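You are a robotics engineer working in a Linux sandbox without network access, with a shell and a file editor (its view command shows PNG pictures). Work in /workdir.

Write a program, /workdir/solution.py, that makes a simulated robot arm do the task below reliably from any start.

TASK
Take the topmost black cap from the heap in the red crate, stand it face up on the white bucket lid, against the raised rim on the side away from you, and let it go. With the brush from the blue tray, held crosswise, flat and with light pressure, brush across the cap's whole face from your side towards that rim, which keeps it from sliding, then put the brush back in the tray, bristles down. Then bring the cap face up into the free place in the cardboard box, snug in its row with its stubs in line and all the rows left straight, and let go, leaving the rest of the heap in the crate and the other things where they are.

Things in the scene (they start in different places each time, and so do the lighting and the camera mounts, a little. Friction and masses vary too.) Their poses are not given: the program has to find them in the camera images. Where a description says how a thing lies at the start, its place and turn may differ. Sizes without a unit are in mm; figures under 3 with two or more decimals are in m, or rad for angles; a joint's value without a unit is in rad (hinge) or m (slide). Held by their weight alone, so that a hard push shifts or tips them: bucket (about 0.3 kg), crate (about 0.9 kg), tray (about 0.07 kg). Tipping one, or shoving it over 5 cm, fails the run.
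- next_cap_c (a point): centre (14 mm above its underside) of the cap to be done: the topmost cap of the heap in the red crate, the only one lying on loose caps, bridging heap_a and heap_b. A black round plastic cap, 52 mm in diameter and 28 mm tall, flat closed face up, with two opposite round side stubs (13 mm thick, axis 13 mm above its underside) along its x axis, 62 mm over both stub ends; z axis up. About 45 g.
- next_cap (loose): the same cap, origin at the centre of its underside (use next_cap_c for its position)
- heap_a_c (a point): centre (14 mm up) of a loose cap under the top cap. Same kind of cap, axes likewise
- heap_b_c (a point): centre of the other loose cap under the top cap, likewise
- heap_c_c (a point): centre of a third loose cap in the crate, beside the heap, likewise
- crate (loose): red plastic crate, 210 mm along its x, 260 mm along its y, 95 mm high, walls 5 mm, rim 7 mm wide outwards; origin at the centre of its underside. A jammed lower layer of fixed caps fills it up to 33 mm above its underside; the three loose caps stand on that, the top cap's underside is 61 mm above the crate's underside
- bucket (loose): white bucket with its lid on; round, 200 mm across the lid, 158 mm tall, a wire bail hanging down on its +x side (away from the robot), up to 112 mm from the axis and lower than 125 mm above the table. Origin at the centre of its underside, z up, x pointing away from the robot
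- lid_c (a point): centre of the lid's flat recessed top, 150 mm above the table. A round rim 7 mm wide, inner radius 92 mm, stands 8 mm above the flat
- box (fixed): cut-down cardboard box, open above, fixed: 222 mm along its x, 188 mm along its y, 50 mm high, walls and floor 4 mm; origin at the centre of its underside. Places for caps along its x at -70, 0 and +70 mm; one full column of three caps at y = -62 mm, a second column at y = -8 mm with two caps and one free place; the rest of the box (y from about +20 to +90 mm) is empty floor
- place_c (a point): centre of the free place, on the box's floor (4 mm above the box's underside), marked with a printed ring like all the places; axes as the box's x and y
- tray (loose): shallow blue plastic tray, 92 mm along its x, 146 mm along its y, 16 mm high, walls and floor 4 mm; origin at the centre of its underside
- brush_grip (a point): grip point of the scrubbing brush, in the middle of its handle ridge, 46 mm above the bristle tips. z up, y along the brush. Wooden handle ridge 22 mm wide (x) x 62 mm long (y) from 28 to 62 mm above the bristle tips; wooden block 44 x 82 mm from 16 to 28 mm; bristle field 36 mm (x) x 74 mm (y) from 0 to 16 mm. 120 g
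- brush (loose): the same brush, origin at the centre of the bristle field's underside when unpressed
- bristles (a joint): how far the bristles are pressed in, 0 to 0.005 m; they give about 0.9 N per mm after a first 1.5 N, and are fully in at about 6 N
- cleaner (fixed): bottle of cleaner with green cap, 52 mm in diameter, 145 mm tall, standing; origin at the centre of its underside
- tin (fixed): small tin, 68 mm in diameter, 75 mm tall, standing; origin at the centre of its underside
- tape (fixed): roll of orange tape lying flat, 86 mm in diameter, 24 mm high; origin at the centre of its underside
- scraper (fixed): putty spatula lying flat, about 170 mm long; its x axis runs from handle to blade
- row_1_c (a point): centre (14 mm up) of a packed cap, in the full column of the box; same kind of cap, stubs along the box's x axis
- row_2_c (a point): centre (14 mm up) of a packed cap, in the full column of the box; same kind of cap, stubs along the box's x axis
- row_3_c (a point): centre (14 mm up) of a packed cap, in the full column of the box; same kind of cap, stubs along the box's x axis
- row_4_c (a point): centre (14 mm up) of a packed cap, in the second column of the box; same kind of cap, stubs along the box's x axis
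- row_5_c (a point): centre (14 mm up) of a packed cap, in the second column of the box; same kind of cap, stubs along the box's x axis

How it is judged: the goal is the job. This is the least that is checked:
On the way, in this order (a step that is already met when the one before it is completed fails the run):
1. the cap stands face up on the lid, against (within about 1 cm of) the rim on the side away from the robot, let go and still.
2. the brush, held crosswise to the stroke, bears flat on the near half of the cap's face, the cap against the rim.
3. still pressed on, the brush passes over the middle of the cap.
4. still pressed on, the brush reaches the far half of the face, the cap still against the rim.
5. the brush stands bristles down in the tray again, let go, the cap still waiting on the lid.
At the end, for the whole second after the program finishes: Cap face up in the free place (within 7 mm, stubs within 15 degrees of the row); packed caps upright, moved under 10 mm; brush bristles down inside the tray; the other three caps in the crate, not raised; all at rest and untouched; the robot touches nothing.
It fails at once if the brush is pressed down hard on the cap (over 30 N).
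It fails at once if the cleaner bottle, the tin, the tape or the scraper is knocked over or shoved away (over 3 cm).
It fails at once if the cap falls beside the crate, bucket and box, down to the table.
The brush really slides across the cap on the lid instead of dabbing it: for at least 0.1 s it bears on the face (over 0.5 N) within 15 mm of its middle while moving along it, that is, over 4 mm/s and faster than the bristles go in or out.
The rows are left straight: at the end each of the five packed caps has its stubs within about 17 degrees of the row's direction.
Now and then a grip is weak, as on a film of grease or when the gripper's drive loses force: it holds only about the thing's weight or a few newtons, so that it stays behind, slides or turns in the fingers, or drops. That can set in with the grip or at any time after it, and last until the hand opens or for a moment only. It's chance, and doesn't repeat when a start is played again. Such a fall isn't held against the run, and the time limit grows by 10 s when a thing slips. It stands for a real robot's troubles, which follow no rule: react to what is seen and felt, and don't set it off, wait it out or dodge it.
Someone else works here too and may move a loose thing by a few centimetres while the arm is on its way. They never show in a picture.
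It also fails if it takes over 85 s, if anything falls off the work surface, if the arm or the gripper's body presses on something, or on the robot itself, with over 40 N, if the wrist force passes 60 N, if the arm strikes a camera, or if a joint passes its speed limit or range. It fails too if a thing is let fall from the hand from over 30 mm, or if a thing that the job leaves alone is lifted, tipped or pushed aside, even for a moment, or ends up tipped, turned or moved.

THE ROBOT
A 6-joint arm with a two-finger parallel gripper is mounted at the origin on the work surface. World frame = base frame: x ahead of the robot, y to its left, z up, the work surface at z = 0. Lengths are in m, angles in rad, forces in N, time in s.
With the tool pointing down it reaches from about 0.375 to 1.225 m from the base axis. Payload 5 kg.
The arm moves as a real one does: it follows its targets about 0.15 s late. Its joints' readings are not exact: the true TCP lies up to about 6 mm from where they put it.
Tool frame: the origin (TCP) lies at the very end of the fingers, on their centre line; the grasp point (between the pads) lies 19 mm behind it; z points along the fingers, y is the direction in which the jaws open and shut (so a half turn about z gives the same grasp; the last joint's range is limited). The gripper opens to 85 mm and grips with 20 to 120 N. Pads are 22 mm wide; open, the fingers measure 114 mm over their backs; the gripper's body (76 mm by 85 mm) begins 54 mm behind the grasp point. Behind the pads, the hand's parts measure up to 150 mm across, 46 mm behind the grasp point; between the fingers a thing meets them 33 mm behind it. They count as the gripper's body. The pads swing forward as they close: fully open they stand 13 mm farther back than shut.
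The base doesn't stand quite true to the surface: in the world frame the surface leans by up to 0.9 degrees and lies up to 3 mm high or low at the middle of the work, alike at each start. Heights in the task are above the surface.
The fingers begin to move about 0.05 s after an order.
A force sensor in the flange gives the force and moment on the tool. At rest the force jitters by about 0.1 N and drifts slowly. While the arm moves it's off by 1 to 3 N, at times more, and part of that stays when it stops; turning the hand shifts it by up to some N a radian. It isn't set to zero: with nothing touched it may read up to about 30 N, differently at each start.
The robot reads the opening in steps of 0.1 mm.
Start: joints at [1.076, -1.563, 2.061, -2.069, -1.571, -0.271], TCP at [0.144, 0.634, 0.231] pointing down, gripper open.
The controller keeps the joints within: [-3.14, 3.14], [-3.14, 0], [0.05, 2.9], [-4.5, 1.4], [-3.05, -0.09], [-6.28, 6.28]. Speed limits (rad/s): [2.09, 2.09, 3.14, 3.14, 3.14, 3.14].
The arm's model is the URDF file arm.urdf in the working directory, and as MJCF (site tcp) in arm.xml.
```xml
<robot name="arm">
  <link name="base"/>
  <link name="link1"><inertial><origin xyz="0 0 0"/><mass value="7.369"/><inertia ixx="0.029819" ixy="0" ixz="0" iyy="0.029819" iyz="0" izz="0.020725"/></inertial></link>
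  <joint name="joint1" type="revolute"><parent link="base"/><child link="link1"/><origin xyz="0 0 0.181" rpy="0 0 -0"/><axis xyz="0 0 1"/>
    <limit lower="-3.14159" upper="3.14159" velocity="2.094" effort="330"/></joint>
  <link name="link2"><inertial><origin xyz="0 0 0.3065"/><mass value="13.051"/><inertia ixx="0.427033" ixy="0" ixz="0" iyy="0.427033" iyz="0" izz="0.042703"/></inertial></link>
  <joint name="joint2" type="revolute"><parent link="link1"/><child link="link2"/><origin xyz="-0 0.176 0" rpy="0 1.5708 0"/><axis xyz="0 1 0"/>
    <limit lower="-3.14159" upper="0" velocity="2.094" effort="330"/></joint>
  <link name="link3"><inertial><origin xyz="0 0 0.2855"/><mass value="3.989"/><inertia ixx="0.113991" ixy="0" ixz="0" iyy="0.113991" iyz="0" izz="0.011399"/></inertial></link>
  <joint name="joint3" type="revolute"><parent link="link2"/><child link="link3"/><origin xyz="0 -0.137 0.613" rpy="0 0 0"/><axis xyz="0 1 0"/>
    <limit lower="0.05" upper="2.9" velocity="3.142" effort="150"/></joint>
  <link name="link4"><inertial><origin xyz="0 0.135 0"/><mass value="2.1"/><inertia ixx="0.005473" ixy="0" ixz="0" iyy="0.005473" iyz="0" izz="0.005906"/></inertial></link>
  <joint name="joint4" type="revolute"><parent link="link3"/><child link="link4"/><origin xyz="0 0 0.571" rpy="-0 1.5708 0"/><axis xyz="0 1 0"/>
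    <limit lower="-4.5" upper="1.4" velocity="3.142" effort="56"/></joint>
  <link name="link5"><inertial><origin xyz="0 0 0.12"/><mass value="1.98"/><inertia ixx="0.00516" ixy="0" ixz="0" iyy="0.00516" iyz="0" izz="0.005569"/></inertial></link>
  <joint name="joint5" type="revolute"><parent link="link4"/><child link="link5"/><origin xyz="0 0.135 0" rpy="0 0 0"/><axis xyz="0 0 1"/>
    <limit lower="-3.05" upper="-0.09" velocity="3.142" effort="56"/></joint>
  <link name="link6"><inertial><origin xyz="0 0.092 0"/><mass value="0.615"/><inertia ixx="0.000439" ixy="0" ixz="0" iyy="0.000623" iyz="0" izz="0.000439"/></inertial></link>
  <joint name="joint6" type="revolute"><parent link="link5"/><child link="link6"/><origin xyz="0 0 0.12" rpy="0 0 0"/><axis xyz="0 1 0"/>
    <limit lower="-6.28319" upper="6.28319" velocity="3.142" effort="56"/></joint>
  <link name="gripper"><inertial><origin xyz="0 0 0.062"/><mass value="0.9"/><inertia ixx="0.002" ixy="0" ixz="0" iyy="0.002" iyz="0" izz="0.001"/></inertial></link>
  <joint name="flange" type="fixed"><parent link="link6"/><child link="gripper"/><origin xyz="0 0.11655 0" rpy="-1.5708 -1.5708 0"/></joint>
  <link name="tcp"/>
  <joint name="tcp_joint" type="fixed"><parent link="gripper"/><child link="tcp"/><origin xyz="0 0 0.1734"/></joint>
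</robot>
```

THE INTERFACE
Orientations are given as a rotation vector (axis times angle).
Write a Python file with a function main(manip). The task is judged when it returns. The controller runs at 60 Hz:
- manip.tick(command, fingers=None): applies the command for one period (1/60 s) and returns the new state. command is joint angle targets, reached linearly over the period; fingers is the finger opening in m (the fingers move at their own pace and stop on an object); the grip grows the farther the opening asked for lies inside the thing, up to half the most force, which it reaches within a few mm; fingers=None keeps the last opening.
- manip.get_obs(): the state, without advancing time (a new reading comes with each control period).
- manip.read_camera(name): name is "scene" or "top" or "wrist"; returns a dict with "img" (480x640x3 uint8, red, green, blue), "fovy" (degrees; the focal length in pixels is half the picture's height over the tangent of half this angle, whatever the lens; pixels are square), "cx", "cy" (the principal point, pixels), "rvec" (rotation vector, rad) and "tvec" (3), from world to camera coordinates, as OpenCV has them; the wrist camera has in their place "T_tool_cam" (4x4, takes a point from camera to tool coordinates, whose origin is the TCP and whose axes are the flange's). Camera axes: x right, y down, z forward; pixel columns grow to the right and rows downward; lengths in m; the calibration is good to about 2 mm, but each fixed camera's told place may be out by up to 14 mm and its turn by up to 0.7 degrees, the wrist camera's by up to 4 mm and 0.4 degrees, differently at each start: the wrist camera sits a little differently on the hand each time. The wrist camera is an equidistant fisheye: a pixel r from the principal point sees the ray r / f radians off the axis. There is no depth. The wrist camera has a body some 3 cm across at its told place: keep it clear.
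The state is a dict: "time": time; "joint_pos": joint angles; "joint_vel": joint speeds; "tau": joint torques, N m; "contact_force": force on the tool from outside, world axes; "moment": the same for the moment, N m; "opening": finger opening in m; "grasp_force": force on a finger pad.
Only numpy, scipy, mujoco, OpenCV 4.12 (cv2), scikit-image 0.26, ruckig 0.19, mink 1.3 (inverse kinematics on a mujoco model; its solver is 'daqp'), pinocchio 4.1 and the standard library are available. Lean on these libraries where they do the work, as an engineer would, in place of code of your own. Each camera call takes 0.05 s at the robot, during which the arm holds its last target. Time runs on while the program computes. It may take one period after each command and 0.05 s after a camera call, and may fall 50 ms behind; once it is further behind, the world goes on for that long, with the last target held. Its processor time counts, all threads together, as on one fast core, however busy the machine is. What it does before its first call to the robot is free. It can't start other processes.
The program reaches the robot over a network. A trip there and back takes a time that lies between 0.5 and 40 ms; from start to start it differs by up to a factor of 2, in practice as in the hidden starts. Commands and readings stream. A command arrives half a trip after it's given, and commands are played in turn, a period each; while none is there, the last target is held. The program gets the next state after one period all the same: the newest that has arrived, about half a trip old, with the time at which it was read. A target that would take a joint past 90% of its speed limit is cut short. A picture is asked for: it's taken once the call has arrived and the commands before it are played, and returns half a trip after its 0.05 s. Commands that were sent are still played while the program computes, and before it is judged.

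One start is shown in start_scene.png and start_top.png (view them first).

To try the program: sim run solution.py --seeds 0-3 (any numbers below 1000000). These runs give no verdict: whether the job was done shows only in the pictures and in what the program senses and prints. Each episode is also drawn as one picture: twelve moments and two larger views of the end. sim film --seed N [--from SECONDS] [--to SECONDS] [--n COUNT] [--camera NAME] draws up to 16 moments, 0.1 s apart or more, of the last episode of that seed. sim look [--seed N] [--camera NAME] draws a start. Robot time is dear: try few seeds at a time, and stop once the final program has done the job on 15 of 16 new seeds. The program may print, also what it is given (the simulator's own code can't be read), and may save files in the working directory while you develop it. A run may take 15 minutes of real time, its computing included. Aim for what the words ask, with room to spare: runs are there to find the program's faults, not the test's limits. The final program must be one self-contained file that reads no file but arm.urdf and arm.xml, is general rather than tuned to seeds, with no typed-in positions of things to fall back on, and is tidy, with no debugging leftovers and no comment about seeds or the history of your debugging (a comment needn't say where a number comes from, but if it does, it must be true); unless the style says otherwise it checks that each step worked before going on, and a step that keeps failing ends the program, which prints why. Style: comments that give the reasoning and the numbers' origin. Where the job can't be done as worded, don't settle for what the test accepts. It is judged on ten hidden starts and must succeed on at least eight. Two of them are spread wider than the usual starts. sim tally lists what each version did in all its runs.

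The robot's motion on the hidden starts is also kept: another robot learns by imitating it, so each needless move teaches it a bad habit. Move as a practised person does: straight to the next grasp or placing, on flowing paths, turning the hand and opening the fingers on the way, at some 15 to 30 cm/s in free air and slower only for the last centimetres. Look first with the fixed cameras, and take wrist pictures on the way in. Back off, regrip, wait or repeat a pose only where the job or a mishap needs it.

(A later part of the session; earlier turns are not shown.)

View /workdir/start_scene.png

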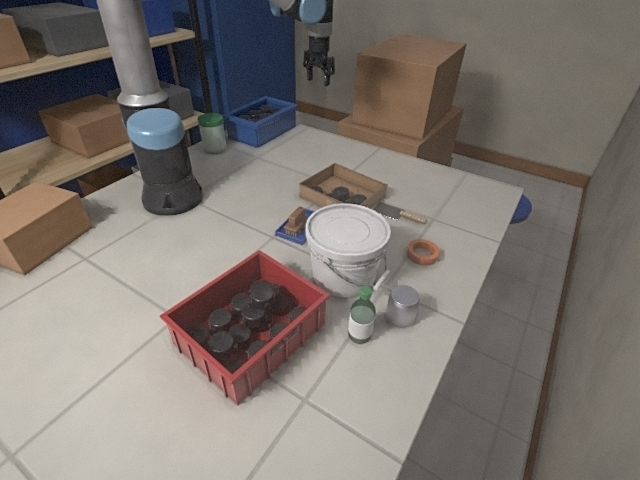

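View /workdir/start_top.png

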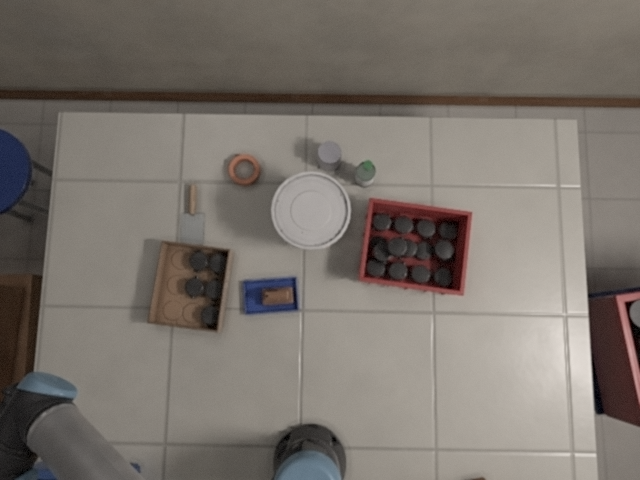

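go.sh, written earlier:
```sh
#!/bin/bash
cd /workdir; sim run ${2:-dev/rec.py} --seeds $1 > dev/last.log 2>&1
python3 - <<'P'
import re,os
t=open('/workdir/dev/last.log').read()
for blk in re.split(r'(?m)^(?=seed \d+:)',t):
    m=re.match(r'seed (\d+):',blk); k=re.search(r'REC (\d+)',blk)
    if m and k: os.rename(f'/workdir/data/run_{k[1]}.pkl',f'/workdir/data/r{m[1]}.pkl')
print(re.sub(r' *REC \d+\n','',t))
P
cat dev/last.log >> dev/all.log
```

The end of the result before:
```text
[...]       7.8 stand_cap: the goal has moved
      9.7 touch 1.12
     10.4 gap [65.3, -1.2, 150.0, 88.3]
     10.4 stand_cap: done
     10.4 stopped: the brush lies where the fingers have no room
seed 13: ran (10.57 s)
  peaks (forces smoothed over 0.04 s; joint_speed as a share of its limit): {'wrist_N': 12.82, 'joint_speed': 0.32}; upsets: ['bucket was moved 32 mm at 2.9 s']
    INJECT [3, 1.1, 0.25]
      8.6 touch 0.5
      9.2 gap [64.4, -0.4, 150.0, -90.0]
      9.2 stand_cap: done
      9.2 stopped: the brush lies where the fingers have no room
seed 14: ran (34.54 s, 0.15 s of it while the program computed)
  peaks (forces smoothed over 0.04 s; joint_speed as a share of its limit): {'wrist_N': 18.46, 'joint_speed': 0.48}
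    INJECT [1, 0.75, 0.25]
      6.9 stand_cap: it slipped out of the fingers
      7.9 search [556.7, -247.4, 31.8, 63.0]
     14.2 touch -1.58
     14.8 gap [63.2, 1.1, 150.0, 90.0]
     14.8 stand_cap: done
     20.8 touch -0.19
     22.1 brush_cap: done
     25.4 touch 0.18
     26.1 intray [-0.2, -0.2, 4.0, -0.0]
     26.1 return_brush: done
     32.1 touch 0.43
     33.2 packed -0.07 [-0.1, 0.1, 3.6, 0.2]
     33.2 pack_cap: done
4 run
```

```bash
cd /workdir && cat -n solution.py | sed -n 1,480p
```

```bash
cd /workdir && cat -n solution.py | sed -n 480,1000p
```

```bash
cd /workdir && cat dev/rec.py dev/inj.py dev/go.sh dev/setinj.py; sim tally
```

```text
     1	"""Take the top cap off the heap, brush it on the bucket lid, and pack it in the box.
     2	
     3	The fixed cameras give every thing's place to 2 or 3 cm. Each grasp or placing is then one flowing
     4	move, steered by wrist pictures taken on the way. All measuring is done by matching edge models of the
     5	things to the pictures. The wrist camera rides on the hand, so the error of the joint readings drops
     6	out near the goal. The last millimetres of height are felt with the force sensor. Every step is checked,
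     7	and the next one is chosen from how things lie, so a mishap leads back to the step that mends it.
     8	
     9	A pose is (x, y, z, yaw, pitch, roll). A thing's origin is the centre of its underside. The hand's pose
    10	is the TCP's with z turned up: x points to the wrist camera's side, the jaws move along y.
    11	Sizes come from the task text unless called measured, that is, in this robot's pictures and readings.
    12	"""
    13	from collections import Counter
    14	
    15	import cv2
    16	import numpy as np
    17	import pinocchio as pin
    18	import ruckig
    19	from numpy.lib.stride_tricks import sliding_window_view
    20	
    21	cv2.setNumThreads(1)  # all threads' time is charged, so more of them gain nothing
    22	
    23	MM = 1e-3
    24	DT = 1 / 60
    25	UP = np.array([0, 0, 1.0, 0, 0, 0])
    26	
    27	CAP_R, CAP_H = 26 * MM, 28 * MM
    28	LID_Z, RIM_Z, RIM_R = 150 * MM, 158 * MM, 92 * MM
    29	LAYER_Z, HEAP_Z = 33 * MM, 61 * MM  # in the crate: top of the jammed layer, top of the loose caps on it
    30	FLOOR = 4 * MM                      # of the box and of the tray
    31	PLACES_X, ROW_Y, FULL_ROW_Y = np.array([-70, 0, 70]) * MM, -8 * MM, -62 * MM
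    32	AT_RIM = 64.3 * MM  # lid centre to cap centre when the cap touches the rim, as measured (66 on paper)
    33	
    34	# The stretch of table that is searched: what the arm reaches ahead of itself, without the table's edges.
    35	AREA_CORNER, AREA_SIZE = np.array([0.22, -0.68]), np.array([0.76, 1.36])
    36	
    37	FAST, NEAR, STROKE = 0.28, 0.09, 0.045  # m/s in free air, over the last centimetres, and when brushing
    38	# Hard contacts measure about 40 N/mm and the arm obeys late. A touch at CREEP peaks near 15 N, and a
    39	# knock at WARY stays under the wrist's 60 N.
    40	CREEP, WARY = 0.011, 0.025
    41	TURN_RATE = 1.3  # rad/s, under half the wrist joints' limit
    42	# The bristles work between 1.5 and 6 N. The low end is light, and too little to tip the 3 N bucket.
    43	PRESS = 2.8
    44	TRIES = 4
    45	
    46	
    47	class Mishap(Exception):
    48	    """A step did not work; it may be tried again."""
    49	
    50	
    51	class GiveUp(Exception):
    52	    """The job cannot be finished."""
    53	
    54	
    55	# ---------------------------------------------------------------- poses
    56	
    57	def pose(x=0.0, y=0.0, z=0.0, yaw=0.0, pitch=0.0, roll=0.0):
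    58	    return np.array([x, y, z, yaw, pitch, roll], float)
    59	
    60	
    61	def turn(p):
    62	    return pin.rpy.rpyToMatrix(p[5], p[4], p[3])
    63	
    64	
    65	def from_matrix(R, t):
    66	    return np.concatenate([t, pin.rpy.matrixToRpy(R)[::-1]])
    67	
    68	
    69	def place(points, p):
    70	    return points @ turn(p).T + p[:3]
    71	
    72	
    73	def compose(a, b):
    74	    return from_matrix(turn(a) @ turn(b), place(b[:3], a))
    75	
    76	
    77	def inverse(p):
    78	    return from_matrix(turn(p).T, -p[:3] @ turn(p))
    79	
    80	
    81	def relative(frame, p):
    82	    return compose(inverse(frame), p)
    83	
    84	
    85	def at_height(p, z):
    86	    return np.r_[p[:2], z, p[3:]]
    87	
    88	
    89	def apart(a, b):
    90	    """Horizontal distance."""
    91	    return np.linalg.norm(a[:2] - b[:2])
    92	
    93	
    94	def wrap(angle, period=2 * np.pi):
    95	    return (angle + period / 2) % period - period / 2
    96	
    97	
    98	def spread(limit, step):
    99	    return np.arange(-limit, limit + step / 2, step)
   100	
   101	
   102	# ---------------------------------------------------------------- shapes
   103	# An edge model has one row per sample: a point and the edge's direction there. It is drawn in mm, and
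   104	# runs anticlockwise round the side that is brighter in the channel it is matched in.
   105	
   106	def circle(r, z, n, y=0.0):
   107	    a = (np.arange(n) + 0.5) * 2 * np.pi / n
   108	    return np.c_[r * np.cos(a), y + r * np.sin(a), np.full(n, z), -np.sin(a), np.cos(a), np.zeros(n)]
   109	
   110	
   111	def line(a, b, n):
   112	    a, b = np.array(a, float), np.array(b, float)
   113	    u = (np.arange(n)[:, None] + 0.5) / n
   114	    return np.c_[a + u * (b - a), np.tile((b - a) / np.linalg.norm(b - a), (n, 1))]
   115	
   116	
   117	def rectangle(sx, sy, z, step):
   118	    x, y = sx / 2, sy / 2
   119	    u, v, nx, ny = x - 3, y - 3, round(sx / step), round(sy / step)  # corners are rounded, so left out
   120	    return np.vstack([line((x, -v, z), (x, v, z), ny), line((u, y, z), (-u, y, z), nx),
   121	                      line((-x, v, z), (-x, -v, z), ny), line((-u, -y, z), (u, -y, z), nx)])
   122	
   123	
   124	def clockwise(edges):
   125	    return edges * [1, 1, 1, -1, -1, -1]
   126	
   127	
   128	def model(*parts):
   129	    return np.vstack(parts) * [MM, MM, MM, 1, 1, 1]
   130	
   131	
   132	def block(xs, ys, zs):
   133	    return np.array([(x, y, z) for x in xs for y in ys for z in zs]) * MM
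   134	
   135	
   136	def onto(eye, points, z):
   137	    """Where the rays from eye through points meet the level z."""
   138	    return eye + (points - eye) * ((z - eye[2]) / (points[..., 2:] - eye[2]))
   139	
   140	
   141	def silhouette(eye, drawn, hiding, step):
   142	    """Outline, seen from eye, of a stack of level rectangles (x size, y size, height)."""
   143	    edges = model(*(rectangle(*slab, step) for slab in drawn))
   144	    keep = np.ones(len(edges), bool)
   145	    for sx, sy, z in drawn + hiding:
   146	        keep &= (np.abs(onto(eye, edges[:, :3], z * MM)[:, :2]) > np.array([sx, sy]) * MM / 2 - 1e-6).any(1)
   147	    return edges[keep]
   148	
   149	
   150	def cylinder_distance(p, radius, height, points):
   151	    return np.maximum(np.linalg.norm(points[..., :2] - p[:2], axis=-1) - radius, points[..., 2] - p[2] - height)
   152	
   153	
   154	class Walls:
   155	    """An open rectangular container."""
   156	
   157	    def __init__(self, outer, inner, foot, height, step):
   158	        self.rim = model(rectangle(*outer, height, step), rectangle(*inner, height, step))
   159	        self.slabs, self.step = [(*outer, height), (*foot, 0)], step
   160	        self.outer, self.inner, self.height = np.array(outer) * MM, np.array(inner) * MM, height * MM
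   161	
   162	    def outline(self, view, p):
   163	        return silhouette(place(view.eye, inverse(p)), self.slabs, [], self.step)
   164	
   165	    def holds(self, p, point):
   166	        return (np.abs(place(point[:3], inverse(p))[:2]) < self.inner / 2).all()
   167	
   168	    def distance(self, p, points):
   169	        local = place(points, inverse(p))
   170	        xy = np.abs(local[..., :2])
   171	        sideways = np.maximum((xy - self.outer / 2).max(-1), (self.inner / 2 - xy).min(-1))
   172	        return np.maximum(sideways, local[..., 2] - self.height)
   173	
   174	
   175	# Where these differ a little from the task's figures, they are the measured places of the visible edges.
   176	CRATE = Walls((222, 272), (201, 251), (210, 260), 95, 8)
   177	BOX = Walls((222, 188), (214, 180), (222, 188), 50, 7)
   178	TRAY = Walls((92, 146), (84, 138), (92, 146), 15, 4)
   179	LID = model(circle(99.3, 158, 96), clockwise(circle(92.3, 158, 96)))  # the rim's top is a bright band
   180	BUCKET_BODY = [model(circle(102, 158, 16), circle(90, 0, 16))[:, :3]]
   181	# Measured: the cap's face ends in a chamfer, and has two dimples at right angles to the stubs.
   182	CAP_TOP = model(circle(23.1, 28, 48), circle(24.8, 25.5, 48))
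   183	CAP_FOOT = model(circle(25, 0, 48))
   184	CAP_FACE = model(circle(6, 28, 6), circle(14, 28, 12))[:, :3]
   185	CAP_MARKS = model(circle(3.2, 28, 16, y=18.3), circle(3.2, 28, 16, y=-18.3),
   186	                  *(line((x * 26.5, y * 6.2, 13), (x * 30.5, y * 6.2, 13), 4) for x in (1, -1) for y in (1, -1)))
   187	# Measured: the brush's block has rounded edges, and there is a dark hole in the top of the ridge.
   188	BRUSH_BLOCK = [(43.6, 81.4, 24), (43.6, 81.4, 20)]
   189	BRUSH_REST = [(36, 74, 0), (24, 64, 40), (24, 64, 50), (24, 64, 60)]
   190	BRUSH_HOLE = model(clockwise(circle(4, 62, 20, y=23.7)))
   191	# The fully open pads as the wrist camera sees them; their thickness, 7.2 mm, is measured.
   192	PADS = model(*(line(a, b, n) for s in (1, -1) for a, b, n in (
   193	    ((8, s * 42.7, 13), (-8, s * 42.7, 13), 14), ((-10.5, s * 42.7, 17), (-10.5, s * 42.7, 29), 10),
   194	    ((10.5, s * 43.7, 13), (10.5, s * 47.7, 13), 10), ((10.5, s * 49.9, 16), (10.5, s * 49.9, 23), 6))))
   195	
   196	
   197	def pad_setback(opening):
   198	    """How far the fingertips stand behind the TCP: an arc that gives the stated 13 mm when fully open."""
   199	    def swing(o):
   200	        return 57 * MM - np.sqrt((57 * MM) ** 2 - (o / 2 - 5 * MM) ** 2)
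   201	    return 13 * MM * swing(opening) / swing(85 * MM)
   202	
   203	
   204	def hand_body(opening):
   205	    """Convex parts that cover the gripper in the wrist picture."""
   206	    h, tip = opening / 2 / MM, pad_setback(opening) / MM
   207	    parts = [block((19, -40), (-25, 25), (70, 130))]
   208	    for s in (1, -1):
   209	        parts += [block((-12, 12), (s * (h - 1), s * (h + 9)), (tip - 1, tip + 38)),
   210	                  block((-9, 9), (s * h, s * (h + 16)), (tip + 11, tip + 40)),
   211	                  np.vstack([block((-15, 15), (s * (h + 2), s * (h + 45)), (tip + 42,)),
   212	                             block((-20, 20), (s * 8, s * 80), (110,))])]
   213	    return parts
   214	
   215	
   216	def hand_points(opening):
   217	    """The hand's lowest and outermost points, for judging whether it fits somewhere."""
   218	    h, tip = opening / 2 / MM, pad_setback(opening) / MM
   219	    half = np.vstack([block((-11, -5, 0, 5, 11), (h, h + 4, h + 8), (tip,)),  # fingertip
   220	                      block((-7, 7), (h + 15,), (tip + 20,)),                 # finger's back
   221	                      block((-12, 12), (h + 20, h + 33), (tip + 45,)),        # knuckle
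   222	                      block((-38, 38), (0, 43), (73,)), block((-12, 12), (70,), (80,)),  # body, linkage
   223	                      block((46, 86), (30,), (116,))])                        # camera, with a margin
   224	    return np.vstack([half, half * [1, -1, 1]])
   225	
   226	
   227	# ---------------------------------------------------------------- matching edge models to a picture
   228	
   229	class View:
   230	    """A picture with its camera. `free` marks the pixels that nothing known covers."""
   231	
   232	    def __init__(self, shot, R, t, hand=None):
   233	        self.rgb = cv2.GaussianBlur(shot["img"].astype(np.float32), (3, 3), 0.75)
   234	        self.grey = cv2.cvtColor(self.rgb, cv2.COLOR_RGB2GRAY)
   235	        # Red less blue: high on crate, cardboard and wood, low on the tray, and nearly blind to shadows.
   236	        self.warmth = self.rgb[..., 0] - self.rgb[..., 2]
   237	        self.f = 240 / np.tan(np.radians(shot["fovy"] / 2))
   238	        self.centre = np.array([shot["cx"], shot["cy"]])
   239	        self.R, self.t, self.eye = R, t, -R.T @ t
   240	        self.hand, self.on_wrist = hand, hand is not None
   241	        self.free = np.zeros((480, 640), np.uint8)
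   242	        self.free[4:-4, 4:-4] = 1
   243	
   244	    @classmethod
   245	    def fixed(cls, shot):
   246	        return cls(shot, cv2.Rodrigues(shot["rvec"])[0], shot["tvec"])
   247	
   248	    @classmethod
   249	    def wrist(cls, shot, hand, mount):
   250	        camera = compose(hand, mount)
   251	        return cls(shot, turn(camera).T, -camera[:3] @ turn(camera), hand)
   252	
   253	    def project(self, points):
   254	        p = points @ self.R.T + self.t
   255	        if not self.on_wrist:
   256	            return self.centre + self.f * p[..., :2] / p[..., 2:]
   257	        r = np.hypot(p[..., 0], p[..., 1]) + 1e-9
   258	        return self.centre + p[..., :2] * (self.f * np.arctan2(r, p[..., 2]) / r)[..., None]
   259	
   260	    def hide(self, parts, p):
   261	        for points in parts:
   262	            cv2.fillConvexPoly(self.free, cv2.convexHull(self.project(place(points, p)).astype(np.int32)), 0)
   263	
   264	    def sample(self, image, points):
   265	        return cv2.remap(image, self.project(points).astype(np.float32)[None], None, cv2.INTER_LINEAR)[0]
   266	
   267	    def flatten(self, image, corner, shape, res):
   268	        """The image and `free`, redrawn on a level grid. Every fourth cell is projected, to save time."""
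   269	        i, j = (np.indices((shape[0] // 4 + 3, shape[1] // 4 + 3)) - 1) * 4 + 1.5
   270	        uv = self.project(corner + np.stack([i, j, 0 * i], -1) * res).astype(np.float32)
   271	        uv = cv2.resize(uv, None, fx=4, fy=4)[4:4 + shape[0], 4:4 + shape[1]]
   272	        return cv2.remap(image, uv, None, cv2.INTER_LINEAR), cv2.remap(self.free, uv, None, cv2.INTER_NEAREST)
   273	
   274	    def edge_field(self, image, corner, shape, res, contrast, signed):
   275	        """Edge normals on a level grid. Above `contrast` all edges count alike, whatever the lighting.
   276	
   277	        Unsigned normals have their angle doubled, so that dark-bright and bright-dark agree."""
   278	        flat, free = self.flatten(image, corner, shape, res)
   279	        a, b = cv2.Sobel(flat, -1, 0, 1, scale=1 / 8), cv2.Sobel(flat, -1, 1, 0, scale=1 / 8)
   280	        if not signed:
   281	            a, b, contrast = a * a - b * b, 2 * a * b, contrast ** 2
   282	        if flat.ndim == 3:
   283	            a, b = (cv2.cvtColor(c, cv2.COLOR_RGB2GRAY) for c in (a, b))
   284	        a, b = (cv2.GaussianBlur(c * free, (3, 3), 0.5 if signed else 0.9) for c in (a, b))
   285	        return np.array([a, b]) / (cv2.magnitude(a, b) + contrast)
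   286	
   287	    def stencils(self, edges, poses, z, signed):
   288	        """For each pose, the model's points and normals as they appear in an edge field at level z."""
   289	        R, t = np.array([turn(p).T for p in poses]), np.array(poses)[:, None, :3]
   290	        a = onto(self.eye, edges[:, :3] @ R + t, z)
   291	        along = onto(self.eye, (edges[:, :3] + 1e-4 * edges[:, 3:]) @ R + t, z) - a
   292	        angle = np.arctan2(along[..., 0], -along[..., 1]) * (1 if signed else 2)
   293	        return a[..., :2], np.stack([np.cos(angle), np.sin(angle)], -1).astype(np.float32)
   294	
   295	    def score_map(self, image, edges, guess, reach, res, contrast, yaws=(0,), signed=False):
   296	        """Agreement (at most 1) with the picture for every turn and shift of the guess."""
   297	        z, n = guess[2] + edges[:, 2].max(), round(reach / res)
   298	        xy, normals = self.stencils(edges, [guess + pose(yaw=a) for a in yaws], z, signed)
   299	        low = xy.min((0, 1))
   300	        cells = np.round((xy - low) / res).astype(int)
   301	        shape = tuple(cells.max((0, 1)) + 2 * n + 1)
   302	        field = self.edge_field(image, np.r_[low - n * res, z], shape, res, contrast, signed)
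   303	        windows = sliding_window_view(field, (2 * n + 1, 2 * n + 1), (1, 2))
   304	        return np.array([np.einsum("cnij,nc->ij", windows[:, c[:, 0], c[:, 1]], normal)
   305	                         for c, normal in zip(cells, normals)]) / len(edges)
   306	
   307	    def scan(self, image, edges, guess, reach, res, contrast, yaws=(0,), signed=False):
   308	        """The best pose in the score map, and its score."""
   309	        return best_of(self.score_map(image, edges, guess, reach, res, contrast, yaws, signed), guess, res, yaws)
   310	
   311	    def rate(self, image, edges, poses, res, contrast, signed):
   312	        """Agreement with the picture for each of a list of poses."""
   313	        z = poses[0][2] + edges[:, 2].max()
   314	        xy, normals = self.stencils(edges, poses, z, signed)
   315	        low = xy.min((0, 1)) - 3 * res
   316	        cells = ((xy - low) / res).astype(np.float32)
   317	        shape = tuple(cells.max((0, 1)).astype(int) + 4)
   318	        field = cv2.merge(self.edge_field(image, np.r_[low, z], shape, res, contrast, signed))
   319	        return (cv2.remap(field, cells[..., ::-1].copy(), None, cv2.INTER_LINEAR) * normals).sum(2).mean(1)
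   320	
   321	    def fit(self, image, edges, guess, sigma, spans, signed=False):
   322	        """Refine a pose by robust least squares on the nearest edges, sought within each span (pixels) in turn.
   323	
   324	        sigma is the doubt in each coordinate of the guess; 0 keeps it fixed. Also returns the share of
   325	        visible samples that end on an edge, or 0 if those would let the model slide along them."""
   326	        p, free = guess.copy(), np.flatnonzero(sigma)
   327	        edges = edges[self.sample(self.free, place(edges[:, :3], p)) > 0]
   328	        if len(edges) < 15:
   329	            return p, 0.0
   330	        for span in spans:
   331	            uv = self.project(place(edges[:, :3], p))
   332	            t = self.project(place(edges[:, :3] + 1e-4 * edges[:, 3:], p)) - uv
   333	            normal = np.c_[-t[:, 1], t[:, 0]] / np.linalg.norm(t, axis=1)[:, None]
   334	            offset, strength = nearest_edges(image, uv, normal, span, signed)
   335	            J = np.stack([((self.project(place(edges[:, :3], p + 1e-5 * np.eye(6)[k])) - uv) * normal).sum(1)
   336	                          for k in free], 1) * 1e5
   337	            step, prior = np.zeros(len(free)), sigma[free] ** -2
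   338	            for _ in range(4):
   339	                w = strength ** 2 / (strength ** 2 + 16) / (1 + ((offset - J @ step) / (span / 4)) ** 2)
   340	                step = np.linalg.solve(J.T @ (J * w[:, None]) + np.diag(prior),
   341	                                       J.T @ (w * offset) + prior * (guess - p)[free])
   342	            p[free] += step
   343	        agree = (np.abs(offset - J @ step) < 1.3) & (strength > 2)
   344	        pinned = np.linalg.eigvalsh(normal[agree].T @ normal[agree])[0] > 5
   345	        return p, agree.mean() * pinned
   346	
   347	
   348	def nearest_edges(image, uv, normal, span, signed):
   349	    """Along each normal, the offset and strength of the steepest edge, near ones preferred."""
   350	    s = spread(span + 1, 0.5)
   351	    rays = (uv[:, None] + s[:, None] * normal[:, None]).astype(np.float32)
   352	    profile = cv2.remap(image, rays, None, cv2.INTER_LINEAR, borderMode=cv2.BORDER_REPLICATE)
   353	    slope, s = (profile[:, :-2] - profile[:, 2:]).reshape(len(uv), len(s) - 2, -1), s[1:-1]
   354	    slope = np.maximum(slope[..., 0], 0) if signed else np.sqrt((slope ** 2).mean(2))
   355	    i = 1 + np.argmax((slope * np.exp(-0.5 * (s / span) ** 2))[:, 1:-1], 1)
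   356	    a, b, c = (slope[np.arange(len(i)), i + k] for k in (-1, 0, 1))
   357	    return s[i] + 0.5 * np.clip(0.5 * (c - a) / np.maximum(2 * b - a - c, 1e-6), -1, 1), b  # parabola's top
   358	
   359	
   360	def best_of(scores, guess, res, yaws=(0,)):
   361	    k, i, j = np.unravel_index(np.argmax(scores), scores.shape)
   362	    n = scores.shape[1] // 2
   363	    return guess + pose((i - n) * res, (j - n) * res, 0, yaws[k]), scores.max()
   364	
   365	
   366	def peaks(scores, guess, res, yaws, floor):
   367	    """Separate maxima of a score map, best first."""
   368	    found, n = [], round(25 * MM / res)
   369	    while scores.max() > floor and len(found) < 14:
   370	        found.append(best_of(scores, guess, res, yaws))
   371	        _, i, j = np.unravel_index(np.argmax(scores), scores.shape)
   372	        scores[:, max(i - n, 0):i + n, max(j - n, 0):j + n] = 0
   373	    return found
   374	
   375	
   376	# ---------------------------------------------------------------- finding the containers
   377	# Each locate_* returns a pose and a quality between 0 and 1. Height shows only as apparent size, so it
   378	# is left to the wrist camera, which is near.
   379	
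   380	def colour_blobs(top):
   381	    """Rough places of the red crate, the brown box and the blue tray."""
   382	    res = 8 * MM
   383	    flat, _ = top.flatten(top.rgb, np.r_[AREA_CORNER, BOX.height], tuple((AREA_SIZE / res).astype(int)), res)
   384	    flat /= np.median(flat[::2, ::2], (0, 1))  # most of it is bare table, which shows the light's colour
   385	    red, green, blue = cv2.split(3 * flat / flat.sum(2, keepdims=True))
   386	    places = []
   387	    for walls, tint, most in ((CRATE, red - green - 2 * np.abs(green - blue), 0.4),
   388	                              (BOX, np.minimum(red - green, 2 * (green - blue)), 0.15),
   389	                              (TRAY, blue - np.maximum(red, green), 0.4)):
   390	        inside, around = (cv2.blur(np.clip(tint - 0.04, 0, most), tuple((walls.outer[::-1] * k / res).astype(int)),
   391	                                   borderType=cv2.BORDER_CONSTANT) for k in (1, 1.5))
   392	        cell = np.unravel_index(np.argmax(inside - around), tint.shape)
   393	        places.append(pose(*AREA_CORNER + np.array(cell) * res))
   394	    return places
   395	
   396	
   397	def locate_rim(view, walls, guess, reach, swing=0.16):
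   398	    """Crate or box: the coloured outline is unmistakable, the rim's two edges are then more exact."""
   399	    sigma = pose(0.02, 0.02, 2 * MM * view.on_wrist, 0.1)
   400	    p, _ = view.scan(view.warmth, walls.outline(view, guess), guess, reach, 3.5 * MM, 4, spread(swing, 0.04), True)
   401	    p, _ = view.fit(view.warmth, walls.outline(view, p), p, sigma, (10, 6, 4), signed=True)
   402	    if walls is CRATE and view.on_wrist:  # seen edge-on, its glossy wall mirrors the table and shifts the outline
   403	        p, _ = view.scan(view.rgb, walls.rim, p, 12 * MM, 1.5 * MM, 5, spread(0.02, 0.02))
   404	    return view.fit(view.rgb, walls.rim, p, sigma, (3, 2, 2))
   405	
   406	
   407	def locate_lid(view, guess, reach):
   408	    p, _ = view.scan(view.grey, LID, guess, reach, max(2 * MM, reach / 90), 4, signed=True)
   409	    return view.fit(view.grey, LID, p, pose(0.02, 0.02, 2 * MM * view.on_wrist), (5, 4, 3, 2), signed=True)
   410	
   411	
   412	def locate_tray(view, guess, reach, swing=0.24):
   413	    blue = -view.warmth
   414	    p, _ = view.scan(blue, TRAY.outline(view, guess), guess, reach, 2.5 * MM, 5, spread(swing, 0.08), True)
   415	    for spans in ((6, 4), (3, 2)):
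   416	        p, quality = view.fit(blue, TRAY.outline(view, p), p, pose(0.02, 0.02, 0, 0.1), spans, signed=True)
   417	    return p, quality
   418	
   419	
   420	def free_place(view, box):
   421	    """The x of the place where cardboard shows instead of a black face."""
   422	    return max(PLACES_X, key=lambda x: view.sample(view.warmth, place(CAP_FACE + [x, ROW_Y, FLOOR], box)).mean())
   423	
   424	
   425	# ---------------------------------------------------------------- the two things that are handled
   426	
   427	class Thing:
   428	    """`openings` are the finger openings to come with, for free and for tight places."""
   429	    pose = None
   430	
   431	    def in_hand(self, view, gripped):
   432	        """Its pose in the hand, and whether it has slipped from how it was gripped.
   433	
   434	        Either it sits as gripped, give or take the error of aiming, or it has slid along the fingers and
   435	        swung about the line through the pads. The second has to fit clearly better to be believed."""
   436	        edges = self.grip_edges(view, compose(view.hand, gripped))
   437	
   438	        def best(options):
   439	            scores = self.rate(view, edges, [compose(view.hand, p) for p in options])
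   440	            return options[np.argmax(scores)], scores.max()
   441	        steady, steady_score = best([gripped + pose(x, y, 0, yaw) for x in spread(1.5 * MM, 0.5 * MM)
   442	                                     for y in spread(0.5 * MM, 0.5 * MM) for yaw in self.yaw_play])
   443	        pivot, start = UP * 10 * MM, np.r_[gripped[0], steady[1:]]
   444	        swung = [compose(pivot + pose(pitch=a), start - pivot) for a in np.radians(spread(24, 4))]
   445	        slipped, slipped_score = best([p + UP * z for p in swung for z in self.slides])
   446	        return (slipped, True) if slipped_score > steady_score + self.clearly else (steady, False)
   447	
   448	
   449	class Cap(Thing):
   450	    name, width, openings = "cap", 2 * CAP_R, (70 * MM, 58 * MM)
   451	    body = [model(circle(30, 0, 12), circle(28, 29, 12))[:, :3]]
   452	    yaw_play, slides, clearly = spread(0.03, 0.03), np.arange(-13, 7) * MM, 0.08
   453	
   454	    @staticmethod
   455	    def grip(degrees, shift=0.0):
   456	        """The hand in the cap's frame. 15 mm deep, the fingertips stay 5 mm above the lid's rim."""
   457	        return compose(pose(yaw=np.radians(degrees)), pose(shift, 0, CAP_H - 15 * MM - pad_setback(2 * CAP_R)))
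   458	
   459	    @staticmethod
   460	    def rings(view, p):
   461	        eye = place(view.eye, inverse(p))
   462	        shows = np.linalg.norm(onto(eye, CAP_FOOT[:, :3], 26 * MM)[:, :2], axis=1) > CAP_R
   463	        return np.vstack([CAP_TOP, CAP_FOOT[shows]])
   464	
   465	    def grip_edges(self, view, p):
   466	        return np.vstack([self.rings(view, p), CAP_MARKS])
   467	
   468	    @staticmethod
   469	    def rate(view, edges, poses):
   470	        return view.rate(view.grey, edges, poses, 0.5 * MM, 1.5, False)
   471	
   472	    def locate(self, view, guess, reach):
   473	        """Its pose at the guessed height, or None. Caps at other heights look the wrong size."""
   474	        p, score = view.scan(view.rgb, CAP_TOP, guess, reach, 1 * MM, 2)
   475	        # Black on black, the rings alone can be 2 or 3 mm out, so the faint marks are sought together with them.
   476	        res, yaws = 0.5 * MM, np.radians(np.arange(-90, 90, 3))
   477	        scores = view.score_map(view.grey, CAP_MARKS, p, 3 * MM, res, 1.2, yaws)
   478	        scores += view.score_map(view.grey, self.rings(view, p), p, 3 * MM, res, 1.5)
   479	        p, _ = best_of(scores, p, res, yaws)
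   480	        return p if score > 0.5 and self.is_black(view, p) else None
```

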